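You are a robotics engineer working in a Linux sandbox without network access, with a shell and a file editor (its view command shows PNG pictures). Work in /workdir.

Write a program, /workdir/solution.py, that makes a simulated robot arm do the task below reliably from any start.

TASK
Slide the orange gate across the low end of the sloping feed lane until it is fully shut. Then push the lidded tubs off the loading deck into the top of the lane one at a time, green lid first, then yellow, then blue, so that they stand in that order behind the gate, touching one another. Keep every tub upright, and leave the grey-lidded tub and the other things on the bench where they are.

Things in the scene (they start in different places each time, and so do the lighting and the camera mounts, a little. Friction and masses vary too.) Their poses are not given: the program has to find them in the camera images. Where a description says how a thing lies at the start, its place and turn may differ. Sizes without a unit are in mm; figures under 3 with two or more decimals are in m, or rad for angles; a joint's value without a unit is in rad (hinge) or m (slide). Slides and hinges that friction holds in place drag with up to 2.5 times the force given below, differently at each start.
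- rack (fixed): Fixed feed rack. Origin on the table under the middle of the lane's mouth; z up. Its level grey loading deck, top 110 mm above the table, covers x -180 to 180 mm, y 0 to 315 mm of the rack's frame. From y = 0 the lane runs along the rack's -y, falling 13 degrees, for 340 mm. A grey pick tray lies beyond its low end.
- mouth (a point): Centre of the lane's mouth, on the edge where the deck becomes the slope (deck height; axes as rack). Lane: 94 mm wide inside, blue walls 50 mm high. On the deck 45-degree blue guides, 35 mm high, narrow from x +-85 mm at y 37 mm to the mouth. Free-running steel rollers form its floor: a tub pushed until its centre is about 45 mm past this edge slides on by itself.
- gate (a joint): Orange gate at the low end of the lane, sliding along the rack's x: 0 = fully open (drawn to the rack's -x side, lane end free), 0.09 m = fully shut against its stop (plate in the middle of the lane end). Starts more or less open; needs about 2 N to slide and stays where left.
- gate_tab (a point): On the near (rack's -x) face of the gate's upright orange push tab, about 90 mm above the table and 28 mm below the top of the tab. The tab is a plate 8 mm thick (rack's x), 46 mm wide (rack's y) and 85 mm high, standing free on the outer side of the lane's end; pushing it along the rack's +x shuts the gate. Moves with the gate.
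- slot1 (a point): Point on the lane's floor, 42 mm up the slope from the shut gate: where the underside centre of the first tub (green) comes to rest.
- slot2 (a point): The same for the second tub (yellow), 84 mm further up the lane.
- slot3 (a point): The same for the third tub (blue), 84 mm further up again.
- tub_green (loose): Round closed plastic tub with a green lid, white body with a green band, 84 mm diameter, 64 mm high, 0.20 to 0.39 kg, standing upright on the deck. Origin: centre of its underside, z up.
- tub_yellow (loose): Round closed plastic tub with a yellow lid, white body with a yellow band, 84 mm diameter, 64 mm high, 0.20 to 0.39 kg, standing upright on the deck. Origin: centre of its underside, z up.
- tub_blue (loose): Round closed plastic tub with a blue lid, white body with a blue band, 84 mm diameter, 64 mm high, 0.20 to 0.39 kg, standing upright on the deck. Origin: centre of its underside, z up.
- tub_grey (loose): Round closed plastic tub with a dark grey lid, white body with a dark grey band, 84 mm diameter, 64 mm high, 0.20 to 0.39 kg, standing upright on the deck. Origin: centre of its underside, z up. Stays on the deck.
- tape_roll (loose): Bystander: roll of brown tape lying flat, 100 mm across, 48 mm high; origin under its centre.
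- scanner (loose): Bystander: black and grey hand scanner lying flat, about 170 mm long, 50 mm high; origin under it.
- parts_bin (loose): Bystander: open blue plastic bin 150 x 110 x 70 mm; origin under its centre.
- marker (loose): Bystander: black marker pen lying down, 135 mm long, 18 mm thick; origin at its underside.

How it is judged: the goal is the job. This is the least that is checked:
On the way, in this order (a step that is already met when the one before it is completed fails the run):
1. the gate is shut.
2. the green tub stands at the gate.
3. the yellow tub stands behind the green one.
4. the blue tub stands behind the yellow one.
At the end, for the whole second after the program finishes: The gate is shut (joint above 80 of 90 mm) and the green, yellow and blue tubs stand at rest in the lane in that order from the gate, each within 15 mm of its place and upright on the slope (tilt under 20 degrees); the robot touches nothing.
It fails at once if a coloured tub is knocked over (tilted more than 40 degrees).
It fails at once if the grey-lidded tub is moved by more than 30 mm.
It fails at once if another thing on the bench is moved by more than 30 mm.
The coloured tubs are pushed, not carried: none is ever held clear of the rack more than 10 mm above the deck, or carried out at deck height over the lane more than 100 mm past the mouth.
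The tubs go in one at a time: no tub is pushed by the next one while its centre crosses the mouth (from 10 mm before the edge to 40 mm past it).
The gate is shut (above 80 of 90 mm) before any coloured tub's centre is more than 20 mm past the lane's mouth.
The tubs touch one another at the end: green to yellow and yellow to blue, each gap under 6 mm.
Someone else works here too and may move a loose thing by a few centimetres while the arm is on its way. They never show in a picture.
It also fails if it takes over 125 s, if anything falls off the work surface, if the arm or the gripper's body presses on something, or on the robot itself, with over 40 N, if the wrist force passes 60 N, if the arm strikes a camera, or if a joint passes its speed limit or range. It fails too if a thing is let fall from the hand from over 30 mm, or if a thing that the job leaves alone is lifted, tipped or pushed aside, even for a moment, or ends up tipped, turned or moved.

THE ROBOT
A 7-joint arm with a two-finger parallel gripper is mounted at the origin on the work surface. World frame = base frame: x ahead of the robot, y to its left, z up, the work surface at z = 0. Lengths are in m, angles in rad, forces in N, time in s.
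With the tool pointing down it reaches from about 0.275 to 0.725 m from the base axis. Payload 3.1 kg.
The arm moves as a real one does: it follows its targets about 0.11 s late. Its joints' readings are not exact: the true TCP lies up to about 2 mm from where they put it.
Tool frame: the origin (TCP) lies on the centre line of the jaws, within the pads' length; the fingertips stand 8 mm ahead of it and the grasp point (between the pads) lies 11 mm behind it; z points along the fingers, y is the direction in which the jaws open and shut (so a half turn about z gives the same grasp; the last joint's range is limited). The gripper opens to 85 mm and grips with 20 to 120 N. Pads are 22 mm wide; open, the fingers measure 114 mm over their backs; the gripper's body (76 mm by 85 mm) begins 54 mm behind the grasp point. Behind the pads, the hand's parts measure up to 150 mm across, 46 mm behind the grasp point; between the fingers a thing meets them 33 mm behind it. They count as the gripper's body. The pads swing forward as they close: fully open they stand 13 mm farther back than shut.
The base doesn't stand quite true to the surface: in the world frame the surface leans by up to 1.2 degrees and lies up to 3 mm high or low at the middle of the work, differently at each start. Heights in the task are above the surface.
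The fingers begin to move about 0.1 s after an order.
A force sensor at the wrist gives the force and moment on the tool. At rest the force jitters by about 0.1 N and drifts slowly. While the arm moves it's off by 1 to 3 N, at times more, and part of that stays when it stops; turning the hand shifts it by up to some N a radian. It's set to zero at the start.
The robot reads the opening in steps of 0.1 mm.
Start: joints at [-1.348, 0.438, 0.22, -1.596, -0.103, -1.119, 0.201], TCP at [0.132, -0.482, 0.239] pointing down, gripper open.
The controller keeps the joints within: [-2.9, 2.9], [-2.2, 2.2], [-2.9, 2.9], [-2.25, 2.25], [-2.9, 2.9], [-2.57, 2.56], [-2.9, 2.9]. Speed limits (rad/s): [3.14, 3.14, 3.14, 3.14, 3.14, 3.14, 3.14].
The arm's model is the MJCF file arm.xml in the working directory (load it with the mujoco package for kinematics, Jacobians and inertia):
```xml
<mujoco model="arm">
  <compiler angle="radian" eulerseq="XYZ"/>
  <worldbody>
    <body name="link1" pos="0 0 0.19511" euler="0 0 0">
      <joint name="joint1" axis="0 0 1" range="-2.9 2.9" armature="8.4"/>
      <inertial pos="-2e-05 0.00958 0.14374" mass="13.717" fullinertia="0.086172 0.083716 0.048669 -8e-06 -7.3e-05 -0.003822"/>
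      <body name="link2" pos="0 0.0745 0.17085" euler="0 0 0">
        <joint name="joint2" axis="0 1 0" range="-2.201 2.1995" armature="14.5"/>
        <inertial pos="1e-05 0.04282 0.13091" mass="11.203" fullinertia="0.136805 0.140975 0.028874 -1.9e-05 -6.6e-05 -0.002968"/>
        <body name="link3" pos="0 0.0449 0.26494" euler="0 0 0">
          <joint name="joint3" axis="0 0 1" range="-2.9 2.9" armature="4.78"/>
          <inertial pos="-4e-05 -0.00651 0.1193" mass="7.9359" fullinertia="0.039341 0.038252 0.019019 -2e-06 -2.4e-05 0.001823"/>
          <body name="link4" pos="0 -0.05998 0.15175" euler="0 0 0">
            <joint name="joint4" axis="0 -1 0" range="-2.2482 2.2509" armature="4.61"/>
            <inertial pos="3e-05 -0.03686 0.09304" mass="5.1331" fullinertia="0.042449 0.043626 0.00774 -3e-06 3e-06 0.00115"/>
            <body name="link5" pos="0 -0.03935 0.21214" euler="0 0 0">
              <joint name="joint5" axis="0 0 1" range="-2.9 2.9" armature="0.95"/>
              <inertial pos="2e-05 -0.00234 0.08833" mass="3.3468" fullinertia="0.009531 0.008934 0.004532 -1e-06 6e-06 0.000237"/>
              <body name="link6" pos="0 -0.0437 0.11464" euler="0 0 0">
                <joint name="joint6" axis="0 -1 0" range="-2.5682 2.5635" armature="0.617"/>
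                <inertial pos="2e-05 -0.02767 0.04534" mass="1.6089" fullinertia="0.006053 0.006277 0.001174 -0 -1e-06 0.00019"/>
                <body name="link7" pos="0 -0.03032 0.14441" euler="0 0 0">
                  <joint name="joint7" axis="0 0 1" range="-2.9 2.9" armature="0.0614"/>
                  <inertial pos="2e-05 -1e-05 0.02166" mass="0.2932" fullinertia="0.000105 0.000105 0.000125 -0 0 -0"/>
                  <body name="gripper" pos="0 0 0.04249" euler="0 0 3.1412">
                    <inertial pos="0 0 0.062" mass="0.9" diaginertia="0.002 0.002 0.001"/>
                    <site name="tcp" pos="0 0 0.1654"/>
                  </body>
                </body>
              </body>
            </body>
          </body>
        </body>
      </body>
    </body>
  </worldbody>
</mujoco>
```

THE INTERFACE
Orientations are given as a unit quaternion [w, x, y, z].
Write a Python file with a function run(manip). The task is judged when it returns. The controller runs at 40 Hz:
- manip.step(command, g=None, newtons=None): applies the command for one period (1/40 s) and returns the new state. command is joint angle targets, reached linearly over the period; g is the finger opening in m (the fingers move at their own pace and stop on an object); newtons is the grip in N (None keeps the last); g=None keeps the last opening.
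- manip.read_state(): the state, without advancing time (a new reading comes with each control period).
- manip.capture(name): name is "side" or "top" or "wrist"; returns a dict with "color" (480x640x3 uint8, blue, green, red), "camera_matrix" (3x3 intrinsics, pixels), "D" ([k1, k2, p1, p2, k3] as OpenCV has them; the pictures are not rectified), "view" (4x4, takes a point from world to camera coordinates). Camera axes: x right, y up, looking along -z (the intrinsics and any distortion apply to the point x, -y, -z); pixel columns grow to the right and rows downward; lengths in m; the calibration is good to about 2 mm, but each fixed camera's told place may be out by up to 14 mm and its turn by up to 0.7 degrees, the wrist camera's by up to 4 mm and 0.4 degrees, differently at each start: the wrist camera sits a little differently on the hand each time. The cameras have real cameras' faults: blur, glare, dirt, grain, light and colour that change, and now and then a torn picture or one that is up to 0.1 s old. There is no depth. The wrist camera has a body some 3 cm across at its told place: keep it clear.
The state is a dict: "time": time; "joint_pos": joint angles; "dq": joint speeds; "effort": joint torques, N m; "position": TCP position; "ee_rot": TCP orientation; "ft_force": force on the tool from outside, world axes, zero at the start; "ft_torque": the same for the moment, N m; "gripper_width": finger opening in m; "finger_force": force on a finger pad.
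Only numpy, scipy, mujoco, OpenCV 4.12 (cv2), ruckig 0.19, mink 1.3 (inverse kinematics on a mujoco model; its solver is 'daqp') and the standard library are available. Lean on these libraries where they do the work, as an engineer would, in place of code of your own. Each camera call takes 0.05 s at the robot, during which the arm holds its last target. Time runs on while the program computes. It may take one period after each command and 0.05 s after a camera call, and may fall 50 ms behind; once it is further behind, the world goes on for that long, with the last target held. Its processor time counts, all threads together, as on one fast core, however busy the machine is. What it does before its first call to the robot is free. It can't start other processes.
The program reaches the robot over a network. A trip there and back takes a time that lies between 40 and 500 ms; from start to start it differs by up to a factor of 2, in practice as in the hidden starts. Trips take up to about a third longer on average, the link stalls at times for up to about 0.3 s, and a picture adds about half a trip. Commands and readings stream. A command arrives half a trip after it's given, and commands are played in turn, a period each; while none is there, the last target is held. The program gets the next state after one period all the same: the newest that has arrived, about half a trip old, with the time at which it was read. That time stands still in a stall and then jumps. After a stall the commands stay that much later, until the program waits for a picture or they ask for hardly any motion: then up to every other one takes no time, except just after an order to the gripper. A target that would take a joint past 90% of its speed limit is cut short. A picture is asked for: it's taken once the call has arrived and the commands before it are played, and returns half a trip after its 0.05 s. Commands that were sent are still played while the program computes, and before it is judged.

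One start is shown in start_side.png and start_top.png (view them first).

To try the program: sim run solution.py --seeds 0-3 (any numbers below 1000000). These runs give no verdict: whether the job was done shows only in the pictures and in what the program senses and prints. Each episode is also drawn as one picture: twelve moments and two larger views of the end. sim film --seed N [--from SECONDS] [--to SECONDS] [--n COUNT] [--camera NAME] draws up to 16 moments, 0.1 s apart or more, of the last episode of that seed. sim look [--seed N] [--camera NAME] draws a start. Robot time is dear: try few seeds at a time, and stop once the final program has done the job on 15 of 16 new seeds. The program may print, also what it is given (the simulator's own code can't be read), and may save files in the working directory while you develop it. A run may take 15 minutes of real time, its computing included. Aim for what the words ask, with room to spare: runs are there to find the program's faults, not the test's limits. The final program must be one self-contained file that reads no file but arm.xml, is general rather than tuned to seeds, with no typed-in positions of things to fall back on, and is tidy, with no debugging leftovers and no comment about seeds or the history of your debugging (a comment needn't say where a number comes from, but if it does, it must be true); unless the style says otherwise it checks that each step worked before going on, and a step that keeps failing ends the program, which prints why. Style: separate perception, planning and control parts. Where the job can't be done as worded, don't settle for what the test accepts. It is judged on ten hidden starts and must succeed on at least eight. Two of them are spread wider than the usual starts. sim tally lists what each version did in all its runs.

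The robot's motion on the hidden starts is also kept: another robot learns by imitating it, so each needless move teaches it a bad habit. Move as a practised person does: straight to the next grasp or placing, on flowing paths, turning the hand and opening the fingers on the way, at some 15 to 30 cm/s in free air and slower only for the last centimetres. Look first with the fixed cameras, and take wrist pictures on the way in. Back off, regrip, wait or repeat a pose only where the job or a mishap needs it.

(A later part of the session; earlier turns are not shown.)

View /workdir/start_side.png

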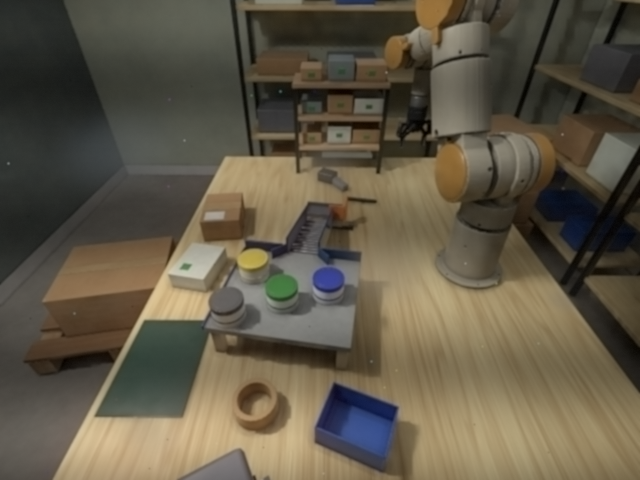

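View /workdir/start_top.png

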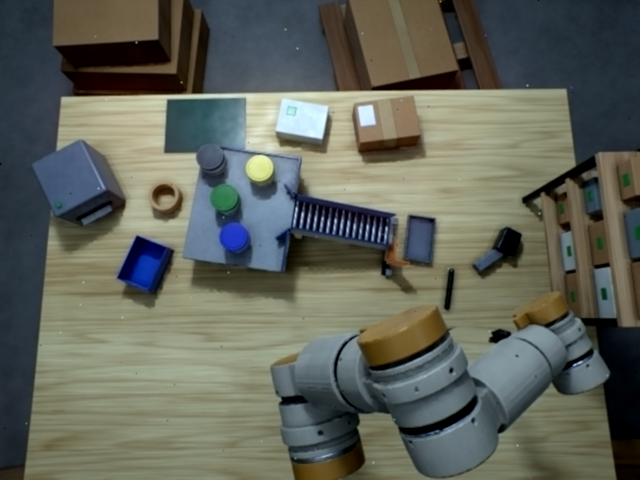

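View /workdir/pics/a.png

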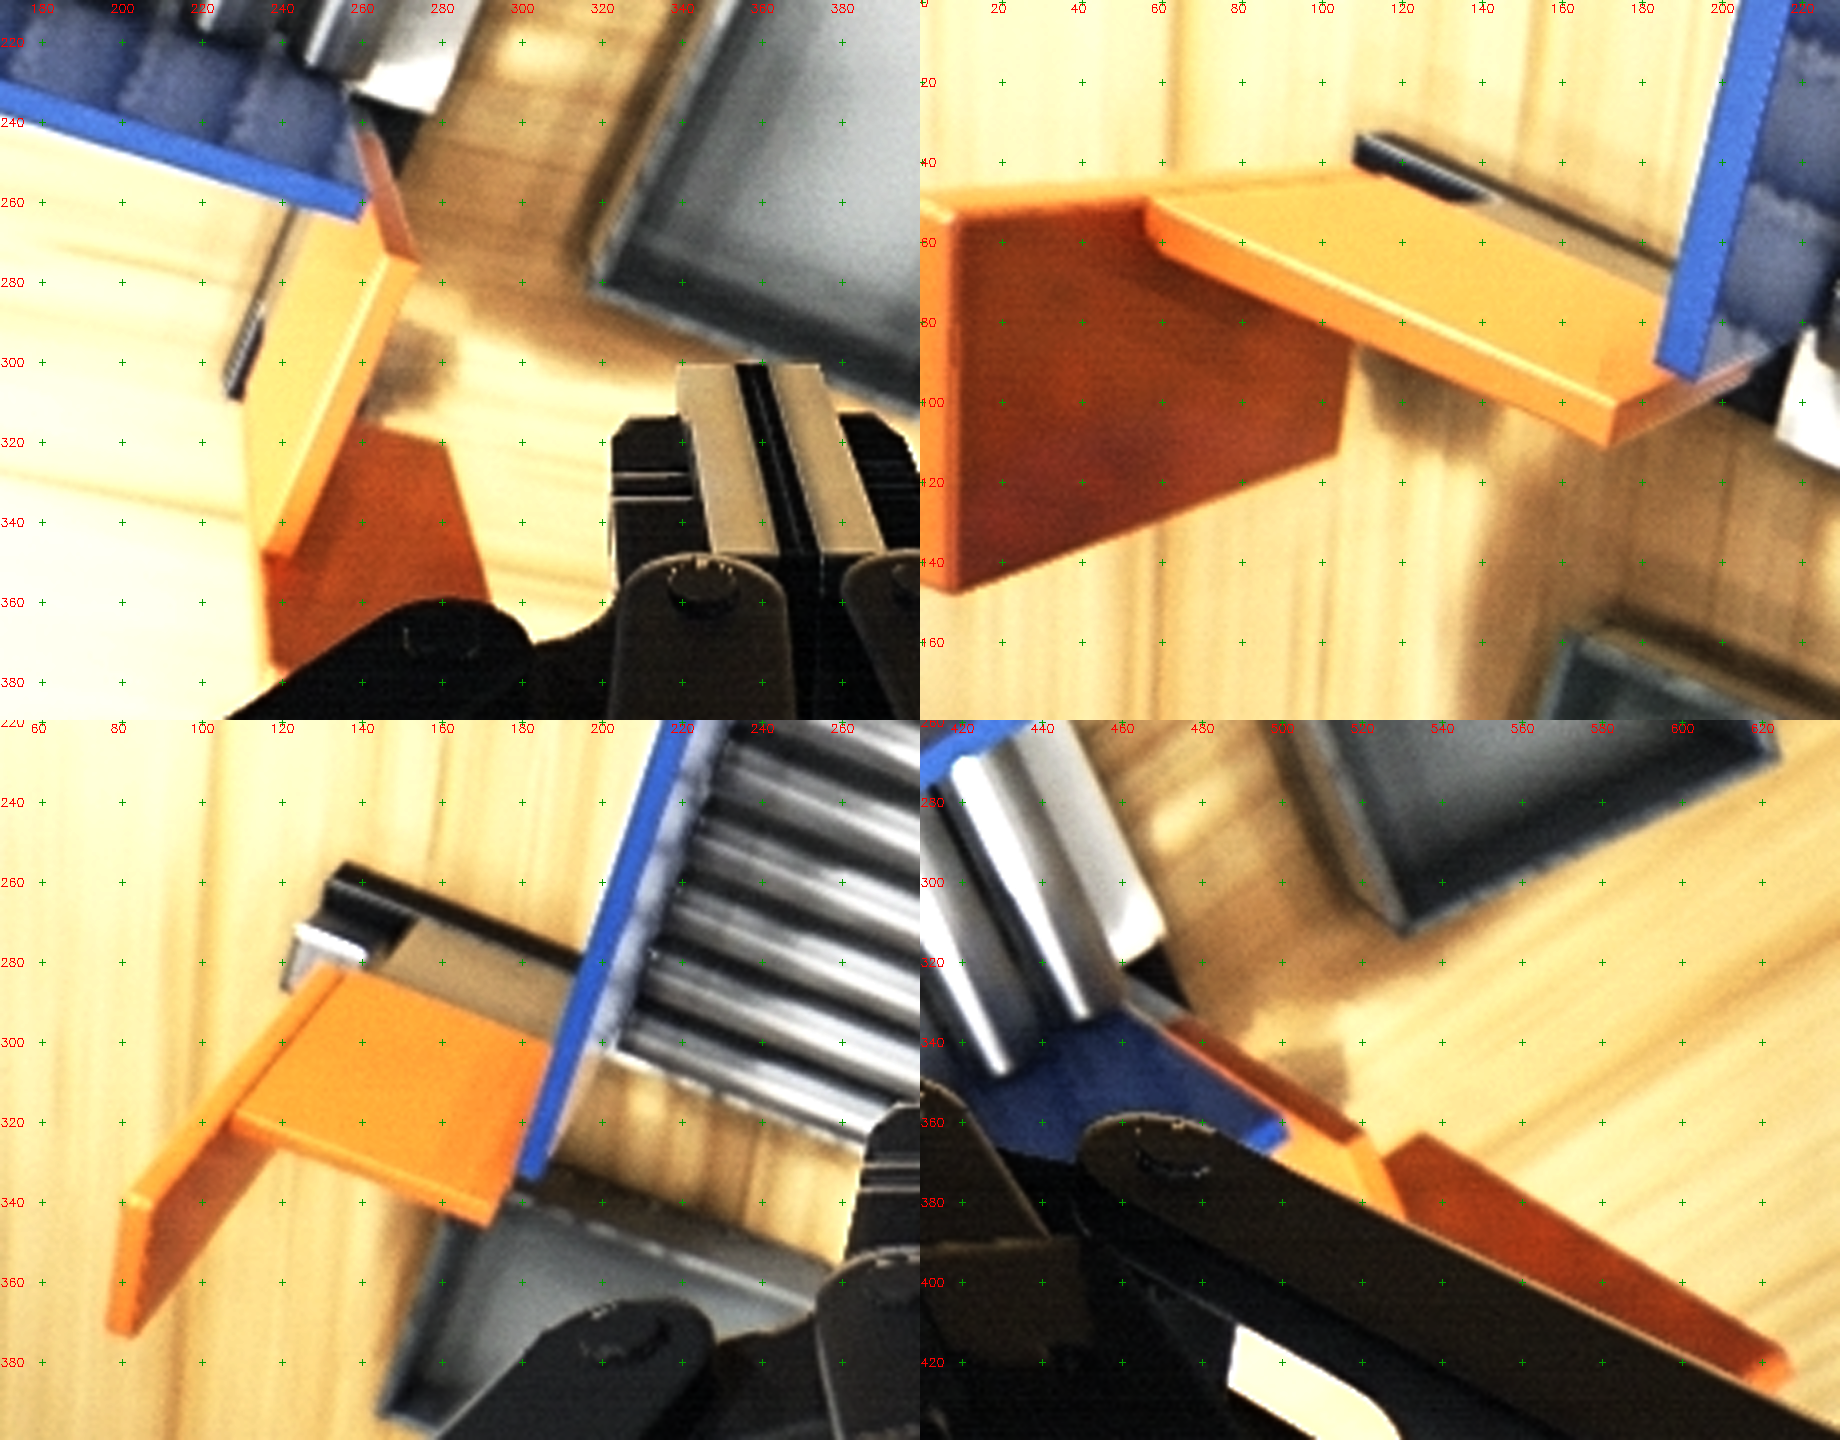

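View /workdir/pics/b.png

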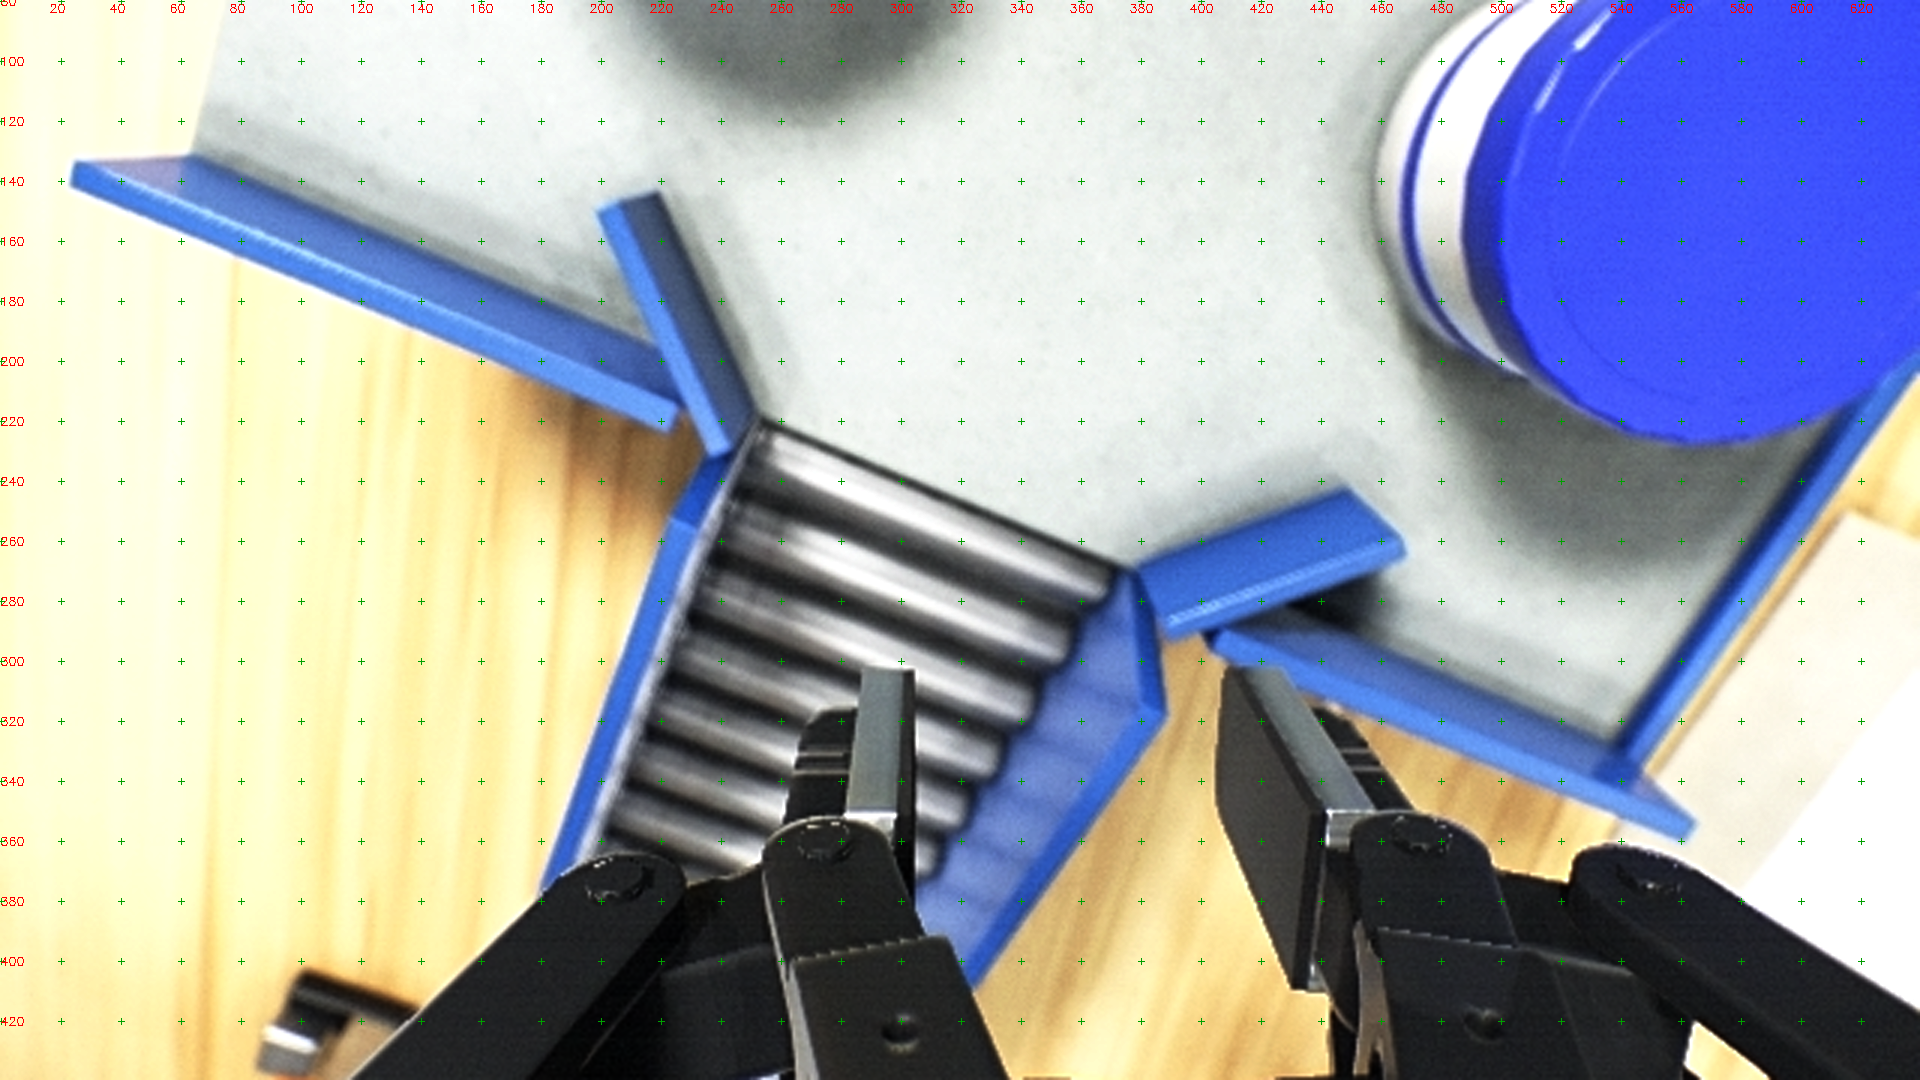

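```bash
cd /workdir; cat > dims.py <<'E'
import pickle,cv2,numpy as np,itertools
from scipy.spatial.transform import Rotation as Rot
from scipy.optimize import least_squares
from scipy.ndimage import map_coordinates
np.set_printoptions(precision=1,suppress=True,linewidth=200)
top,side,pics,log=pickle.load(open('data/survey0.pkl','rb'))
W=[p[0] for p in pics]
def proj(c,P):
    p=P@c['view'][:3,:3].T+c['view'][:3,3]
    return cv2.projectPoints(p*[1,-1,-1],np.zeros(3),np.zeros(3),c['camera_matrix'],c['D'])[0][:,0]
def tri(obs):
    r=least_squares(lambda P:np.concatenate([proj(W[i],P[None])[0]-(u,v) for i,u,v in obs]),[.5,0,.1]);return r.x,r.fun
pts={'lane wall -x end top outer':[(0,259,264.5),(1,183,90),(3,178.5,333)],
'lane wall +x end top outer':[(0,321,122),(1,373,170),(2,449,250)],
'plate top +x,-y':[(0,274,275),(1,171,111),(3,171.5,346)],
'plate top -x,+y':[(0,236,346.5),(1,56,50),(3,108,316)],
'tab top -y +x':[(1,9,147),(3,82.5,374),(2,626,417)],
'tab top +y +x':[(1,9,54),(3,87,340)],
'tab bot -y +x':[(0,281,321),(1,104,113),(2,535,363)],
'front -x top outer':[(4,23,141),(5,103,278),(7,64,412)],
'guide - top':[(4,199,149),(5,228,281)],
'post':[(3,120,286),(4,86,433)],
}
out={k:tri(v) for k,v in pts.items()}
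def back(c,u,v,z):
    T=np.linalg.inv(c['view']);x,y=cv2.undistortPoints(np.array([[[u,v]]],float),c['camera_matrix'],c['D'])[0,0]
    d=T[:3,:3]@[x,-y,-1]; return T[:3,3]+d*(z-T[2,3])/d[2]
a,b=back(W[4],254,218,.11),back(W[4],376,269,.11);M=(a+b)/2;yaw=np.arctan2(*(b-a)[1::-1]);print(M*1e3,yaw,np.linalg.norm(a-b))
Rr=Rot.from_euler('z',yaw).as_matrix();S=Rot.from_euler('x',13,degrees=True).as_matrix()
for k,(P,f) in out.items(): p=(P-M)@Rr;print(k,p*1e3,'slope',p@S*1e3,f)
E
python dims.py
```

```text
[556.3 102.  110. ] -0.2038175840153126 0.09424317417986752
lane wall -x end top outer [ -58.2 -265.3  121.6] slope [ -58.2 -231.1  178.2] [-226.9  119.    15.   -22.9  -73.4   52.4]
lane wall +x end top outer [  69.9 -286.7  169. ] slope [  69.9 -241.3  229.2] [-157.5 -276.6   24.2   63.   154.2  275.6]
plate top +x,-y [ -58.6 -275.   127.1] slope [ -58.6 -239.4  185.8] [-222.7  131.9   16.2  -26.6  -77.2   60.4]
plate top -x,+y [-100.4 -284.   102.7] slope [-100.4 -253.6  164. ] [-145.7  105.4    9.5  -28.7  -66.2   48.1]
tab top -y +x [-137.1 -311.7   89.6] slope [-137.1 -283.6  157.4] [ 22.2 -68.4 -95.7  -7.9  24.9 199.6]
tab top +y +x [-105.4 -291.8  102.3] slope [-105.4 -261.3  165.3] [ 23.3 -32.9 -56.2  31.1]
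tab bot -y +x [-1.1e+08  1.4e+06 -7.5e+07] slope [-1.1e+08 -1.6e+07 -7.3e+07] [-145.8  212.   -19.8  -19.3  -23.3  162.9]
front -x top outer [-183.1   -0.5   38.2] slope [-183.1    8.2   37.3] [-1.3  0.1  0.   0.3  1.5 -0.4]
guide - top [-90.6  34.2  30.4] slope [-90.6  40.2  22. ] [-0.3  0.1  0.4 -0.1]
post [-135.2 -338.5  -93.5] slope [-135.2 -350.8  -14.9] [-1.2 -0.3  1.3  0.3]
```

```bash
cd /workdir; sed -i 's/\[.5,0,.1\])/[.45,-.22,.05] if obs[0][0]<4 else [.45,.1,.1])/' dims.py; python dims.py
```

```text
[556.3 102.  110. ] -0.2038175840153126 0.09424317417986752
lane wall -x end top outer [ -47.9 -317.5  -22.2] slope [ -47.9 -314.4   49.8] [-0.9 -1.8 -2.4  0.8  2.  -0. ]
lane wall +x end top outer [  55.4 -315.1   -9. ] slope [  55.4 -309.    62.1] [-3.6 -9.6 -7.2 -0.6  4.5 -1.8]
plate top +x,-y [ -48.8 -329.4  -17.2] slope [ -48.8 -324.8   57.3] [-0.7 -1.7 -2.6  0.7  2.3 -0.1]
plate top -x,+y [-111.4 -324.9  -19.6] slope [-111.4 -321.    54. ] [-1.1 -1.7 -2.1  1.2  1.8 -0.5]
tab top -y +x [-108.2 -372.7    4.2] slope [-108.2 -362.2   88. ] [-2.7 -1.   3.5  0.5  0.1 -2.3]
tab top +y +x [-111.2 -331.6   10. ] slope [-111.2 -320.9   84.3] [-1.8  0.5  3.5 -1.1]
tab bot -y +x [-106.3 -352.8  -71.3] slope [-106.3 -359.8    9.9] [-1.4 -2.4 -1.4 -0.9  2.2 -1.9]
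front -x top outer [-183.1   -0.5   38.2] slope [-183.1    8.2   37.3] [-1.3  0.1  0.   0.3  1.5 -0.4]
guide - top [-90.6  34.2  30.4] slope [-90.6  40.2  22. ] [-0.3  0.1  0.4 -0.1]
post [-135.2 -338.5  -93.5] slope [-135.2 -350.8  -14.9] [-1.2 -0.3  1.3  0.3]
```

```bash
cd /workdir; cat > dims2.py <<'E'
import pickle,cv2,numpy as np,itertools
from scipy.spatial.transform import Rotation as Rot
from scipy.optimize import least_squares
from scipy.ndimage import map_coordinates
np.set_printoptions(precision=2,suppress=True,linewidth=200)
top,side,pics,log=pickle.load(open('data/survey0.pkl','rb'))
W=[p[0] for p in pics]
def T6(v):
    T=np.eye(4);T[:3,:3]=Rot.from_rotvec(v[3:]).as_matrix();T[:3,3]=v[:3];return T
D0=dict(lw0=47,lw1=53,lend=-317,ltop=0,lh=50,lb=-20,gx0=-112,gx1=-48,gy0=-326,gy1=-320,gz0=2,gz1=56,tx0=-118,tx1=-110,ty0=-365,ty1=-320,tz0=5,tz1=88,
 fx0=62,fx1=180,fy0=-6,fy1=0,fh=35,sx0=174,sx1=180,sh=15,sy=315,dx=180,dy=315,dt=12,gl0=0,gl1=53,gt=6,gh=35,gi=0)
def boxes(d):
    I=T6([0,0,0,0,0,0]);S=T6([0,0,0,np.radians(13),0,0]);B=[]
    for s in(-1,1):
        B.append((S,[s*d['lw0'],d['lend'],d['lb']],[s*d['lw1'],d['ltop'],d['lh']],1))
        B.append((I,[s*d['fx0'],d['fy0'],0],[s*d['fx1'],d['fy1'],d['fh']],1))
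        B.append((T6([s*47,0,0,0,0,-s*np.pi/4]),[s*d['gi'],d['gl0'],0],[s*d['gt'],d['gl1'],d['gh']],1))
    B.append((I,[d['sx0'],0,0],[d['sx1'],d['sy'],d['sh']],1))
    B.append((I,[-d['dx'],0,-d['dt']],[180,d['dy'],0],.99))
    B.append((S,[d['gx0'],d['gy0'],d['gz0']],[d['gx1'],d['gy1'],d['gz1']],-1))
    B.append((S,[d['tx0'],d['ty0'],d['tz0']],[d['tx1'],d['ty1'],d['tz1']],-1))
    return [(T,np.minimum(a,b),np.maximum(a,b),s) for T,a,b,s in B]
def samples(B,eye):
    out=[]
    for i,(T,lo,hi,s) in enumerate(B):
        e=(eye-T[:3,3])@T[:3,:3]
        for ax in range(3):
            j,k=(ax+1)%3,(ax+2)%3
            for a,b in itertools.product((0,1),(0,1)):
                fa=e[j]>hi[j] if a else e[j]<lo[j]; fb=e[k]>hi[k] if b else e[k]<lo[k]
                if fa==fb: continue
                n=max(1,int((hi-lo)[ax]/4))
                for t in (np.arange(n)+.5)/n:
                    f=np.zeros(3);f[ax]=t;f[j]=a;f[k]=b;out.append((i,ax,*f))
    return np.array(out)
def place(B,S,df=0):
    i=S[:,0].astype(int);T=np.array([b[0] for b in B])[i];lo=np.array([b[1] for b in B])[i];hi=np.array([b[2] for b in B])[i]
    return np.einsum('nij,nj->ni',T[:,:3,:3],lo+(hi-lo)*(S[:,2:]+df))+T[:,:3,3]
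def hidden(B,P,eye):
    h=np.zeros(len(P),bool)
    for T,lo,hi,s in B:
        p=(P-T[:3,3])@T[:3,:3];d=(eye-T[:3,3])@T[:3,:3]-p
        a,b=(lo+.2-p)/d,(hi-.2-p)/d
        h|=np.maximum(np.minimum(a,b).max(1),0)<np.minimum(np.maximum(a,b).min(1),1)
    return h
def proj(c,T,P):
    p=P@T[:3,:3].T+T[:3,3];x=p[:,0]/-p[:,2];y=p[:,1]/p[:,2];r=x*x+y*y;k=c['D'];f=1+k[0]*r+k[1]*r*r+k[4]*r**3
    K=c['camera_matrix'];uv=np.c_[K[0,0]*(x*f+2*k[2]*x*y+k[3]*(r+2*x*x))+K[0,2],K[1,1]*(y*f+k[2]*(r+2*y*y)+2*k[3]*x*y)+K[1,2]]
    uv[(r>1.3)|(p[:,2]>0)]=-1000;return uv
keys=list(D0);n=len(keys)
x0=np.r_[[D0[k] for k in keys],556.3,102,110,0,0,-.2038,np.zeros(6),np.zeros(6*len(W))].astype(float)
sig=np.r_[np.full(n,8.),20,20,5,.02,.02,.05,2,2,2,.004,.004,.004,np.tile([.7,.7,.7,.001,.001,.001],len(W))]
for k in['lw0','lh','gh','dx','dy']: sig[keys.index(k)]=.3
def cam(x,i):
    V=W[i]['view'].copy();V[:3,3]*=1e3
    return T6(x[n+12+6*i:n+18+6*i])@T6(x[n+6:n+12])@V@T6(x[n:n+6])
F=[]
for c in W:
    im=c['color'].astype(np.float32);F.append(cv2.GaussianBlur((im[...,0]-im[...,2])/(im[...,0]+im[...,2]+60),(0,0),.8))
x=x0.copy()
for it,rng in enumerate([9,7,5,4,3,2.5,2.5]):
    B=boxes(dict(zip(keys,x)));obs=[];vis=[]
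    for i,c in enumerate(W):
        T=cam(x,i);eye=np.linalg.inv(T)[:3,3];S=samples(B,eye);P=place(B,S);uv=proj(c,T,P)
        ok=~hidden(B,P,eye)&(uv>8).all(1)&(uv<[632,472]).all(1)&((uv[:,1]<295)|(uv[:,1]<295+np.abs(uv[:,0]-355)*.5-25));S=S[ok];uv=uv[ok]
        t=proj(c,T,place(B,S,.01*np.eye(3)[S[:,1].astype(int)]))-uv;nr=t[:,::-1]*[1,-1];nr/=np.linalg.norm(nr,axis=1)[:,None]
        df=(.5-S[:,2:])*.01;df[np.arange(len(S)),S[:,1].astype(int)]=0
        nr*=-np.sign(((proj(c,T,place(B,S,df))-uv)*nr).sum(1))[:,None]
        o=np.arange(-rng,rng+.01,.25);q=uv[:,None]+nr[:,None]*o[:,None];sg=np.array([b[3] for b in B])[S[:,0].astype(int)]
        f=lambda q:map_coordinates(F[i],[q[...,1],q[...,0]],order=1)
        g=(f(q-nr[:,None]*.7)-f(q+nr[:,None]*.7))*sg[:,None];j=g.argmax(1);ok=(g.max(1)>.025)&(j>0)&(j<len(o)-1)
        obs.append((S[ok],(uv+nr*o[j][:,None])[ok],nr[ok]))
        im=cv2.resize(c['color'],None,fx=2,fy=2)
        for p,k in zip(uv,ok): cv2.circle(im,tuple(np.round(p*2+.5).astype(int)),1,(0,160,0) if k else (0,0,255),-1)
        vis.append(im)
    def res(x):
        B=boxes(dict(zip(keys,x)))
        return np.concatenate([((proj(W[i],cam(x,i),place(B,S))-uv)*nr).sum(1) for i,(S,uv,nr) in enumerate(obs)]+[(x-x0)/sig])
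    r=least_squares(res,x,loss='soft_l1',f_scale=.6,x_scale=sig,max_nfev=15);x=r.x;print(np.median(abs(r.fun)))
sd=np.sqrt(np.diag(np.linalg.inv(r.jac.T@r.jac)))
print({k:(round(float(v),1),round(float(s),1)) for k,v,s in zip(keys,x,sd)});print(x[n:n+12]*np.tile([1,1,1,57.3,57.3,57.3],2));print(x[n+12:].reshape(-1,6)*[1,1,1,57.3,57.3,57.3])
cv2.imwrite('pics/a.png',np.vstack([np.hstack([vis[0],vis[3]]),np.hstack([vis[4],vis[5]])]))
E
python dims2.py
```

View /workdir/pics/a.png

```text
0.5770936908341411
0.3544503801611513
0.36565526763084755
0.30739253282211254
0.280577485730781
0.26314502348449476
0.2640854486820636
{'lw0': (51.3, 0.3), 'lw1': (53.2, 0.2), 'lend': (-317.9, 1.8), 'ltop': (3.1, 1.0), 'lh': (52.6, 0.7), 'lb': (-26.4, 0.9), 'gx0': (-111.6, 1.1), 'gx1': (-52.9, 0.6), 'gy0': (-323.8, 2.0), 'gy1': (-315.8, 1.9), 'gz0': (10.9, 1.8), 'gz1': (64.8, 1.7), 'tx0': (-119.9, 0.6), 'tx1': (-113.6, 0.7), 'ty0': (-363.0, 2.1), 'ty1': (-319.8, 1.9), 'tz0': (6.4, 1.7), 'tz1': (92.8, 1.5), 'fx0': (60.8, 0.5), 'fx1': (179.1, 0.6), 'fy0': (1.0, 1.0), 'fy1': (6.6, 0.9), 'fh': (33.7, 0.6), 'sx0': (174.0, 8.0), 'sx1': (186.0, 2.3), 'sh': (6.6, 2.4), 'sy': (315.0, 8.0), 'dx': (179.4, 0.6), 'dy': (315.1, 0.4), 'dt': (13.7, 3.1), 'gl0': (2.1, 0.7), 'gl1': (54.1, 0.5), 'gt': (3.9, 0.8), 'gh': (34.9, 0.3), 'gi': (-0.7, 0.8)}
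[554.35 104.42 112.93   1.55   1.01 -10.45   2.99   1.68   0.78  -0.72   0.47  -0.9 ]
[[ 1.12  0.7  -0.43 -0.08 -0.02  0.32]
 [-0.09 -1.73  1.08 -0.06  0.07 -0.  ]
 [-1.89 -0.1  -0.2   0.    0.02  0.02]
 [-0.85  1.76 -0.11  0.03 -0.3  -0.01]
 [ 0.14 -1.04  0.34 -0.    0.05 -0.19]
 [-0.13  0.67 -0.38  0.03 -0.01  0.01]
 [ 0.96 -1.92  0.39 -0.   -0.01 -0.12]
 [-0.14  0.23 -1.85  0.01 -0.01 -0.01]
 [ 0.62  0.1   3.   -0.    0.01  0.02]]
```

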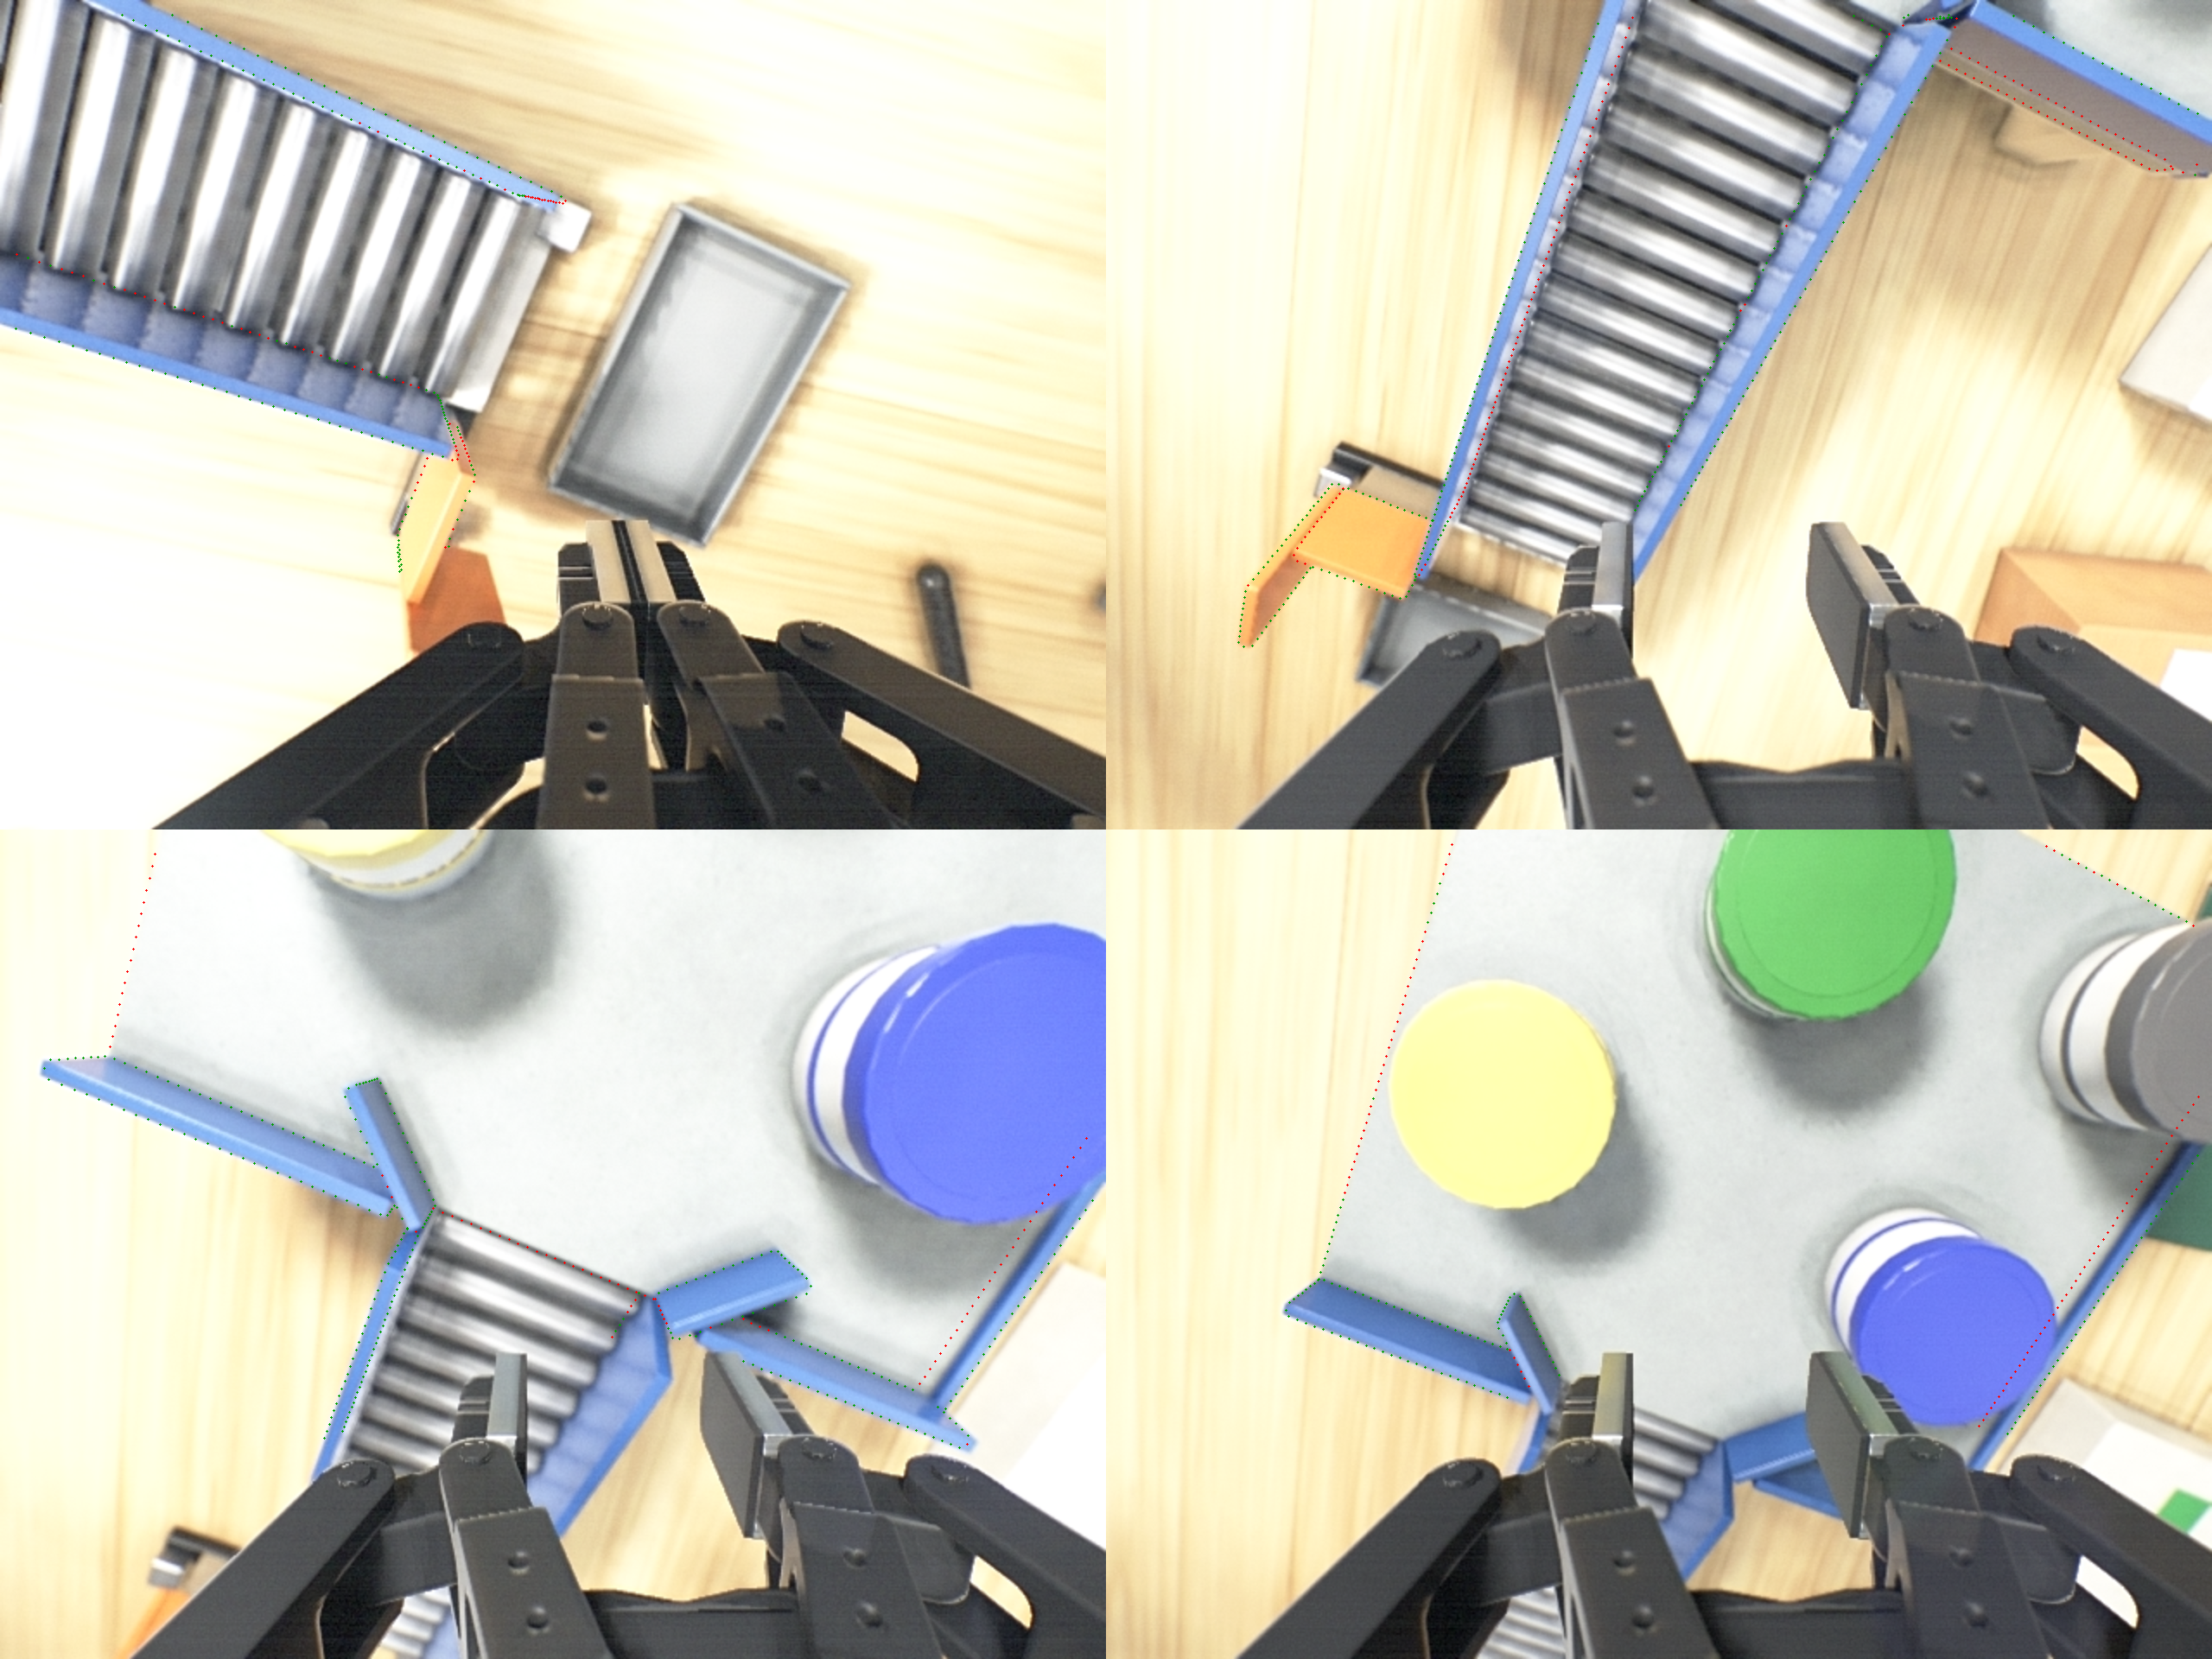

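```bash
cd /workdir; python - <<'E'
s=open('dims2.py').read()
s=s.replace("B.append((S,[s*d['lw0'],d['lend'],d['lb']],[s*d['lw1'],d['ltop'],d['lh']],1))","B.append((S,[s*d['lw0'],d['lend'],d['lh']-1],[s*d['lw1'],d['ltop'],d['lh']],1));B.append((S,[s*d['lw0'],d['lend'],-20],[s*d['lw1'],d['ltop'],d['lh']-1],0))")
s=s.replace("fy0=-6,fy1=0","fy0=0,fy1=6").replace("sx0=174,sx1=180,sh=15","sx0=180,sx1=186,sh=12").replace("gx1=-48","gx1=-52").replace("tx0=-118,tx1=-110","tx0=-120,tx1=-112").replace("gz0=2,gz1=56","gz0=8,gz1=62").replace("tz1=88","tz1=91").replace("gy0=-326,gy1=-320","gy0=-324,gy1=-318").replace("ty0=-365,ty1=-320","ty0=-364,ty1=-318")
s=s.replace("['lw0','lh','gh','dx','dy']: sig[keys.index(k)]=.3","['lh','gh','dx','dy','fh']: sig[keys.index(k)]=.1").replace(".02,.02,.05,2,2,2,.004,.004,.004,np.tile([.7,.7,.7,.001,.001,.001]",".01,.01,.05,1,1,1,.001,.001,.001,np.tile([.7,.7,.7,.001,.001,.001]").replace("20,20,5,","20,20,2,")
s=s.replace("vis[0],vis[3]","vis[1],vis[3]").replace("vis[5]","vis[6]")
open('dims2.py','w').write(s)
E
python dims2.py
```

View /workdir/pics/a.png

```text
0.3730190082575161
0.25380658075344237
0.260064020819883
0.24543437171337046
0.25036313831958923
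0.24510781364985104
0.24767696859444333
{'lw0': (47.3, 0.2), 'lw1': (53.0, 0.2), 'lend': (-315.4, 1.6), 'ltop': (-1.3, 0.5), 'lh': (50.0, 0.1), 'lb': (-20.0, 8.0), 'gx0': (-118.6, 0.8), 'gx1': (-53.9, 0.7), 'gy0': (-326.2, 2.0), 'gy1': (-317.2, 1.9), 'gz0': (6.7, 2.0), 'gz1': (60.4, 1.9), 'tx0': (-119.5, 0.8), 'tx1': (-113.4, 0.8), 'ty0': (-362.8, 2.1), 'ty1': (-319.3, 1.9), 'tz0': (13.4, 1.8), 'tz1': (90.3, 1.4), 'fx0': (59.8, 0.4), 'fx1': (179.4, 0.2), 'fy0': (0.5, 0.4), 'fy1': (5.6, 0.4), 'fh': (35.0, 0.1), 'sx0': (179.8, 0.5), 'sx1': (187.4, 0.9), 'sh': (2.7, 0.9), 'sy': (315.0, 8.0), 'dx': (180.0, 0.1), 'dy': (315.0, 0.1), 'dt': (13.7, 2.2), 'gl0': (1.4, 0.5), 'gl1': (53.3, 0.3), 'gt': (4.0, 0.4), 'gh': (35.0, 0.1), 'gi': (-0.6, 0.3)}
[554.81 103.2  114.37   0.91   0.15 -11.16   0.08   0.04   0.36  -0.05   0.09  -0.27]
[[  2.08   2.19   1.75   0.01   0.    -0.02]
 [ -0.39   4.62 -16.94   0.     0.     0.01]
 [ -1.62  -0.28   1.89  -0.01   0.03   0.  ]
 [  3.04  -0.2    0.04  -0.    -0.01  -0.07]
 [  0.88  -0.15   0.12   0.    -0.02  -0.  ]
 [ -0.88   0.03  -0.48  -0.02   0.01  -0.02]
 [ -0.29  -0.95  -1.48  -0.02   0.01  -0.  ]
 [ -0.28  -0.33  -0.07   0.     0.19   0.01]
 [  0.8    0.71   1.11   0.    -0.02   0.01]]
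```

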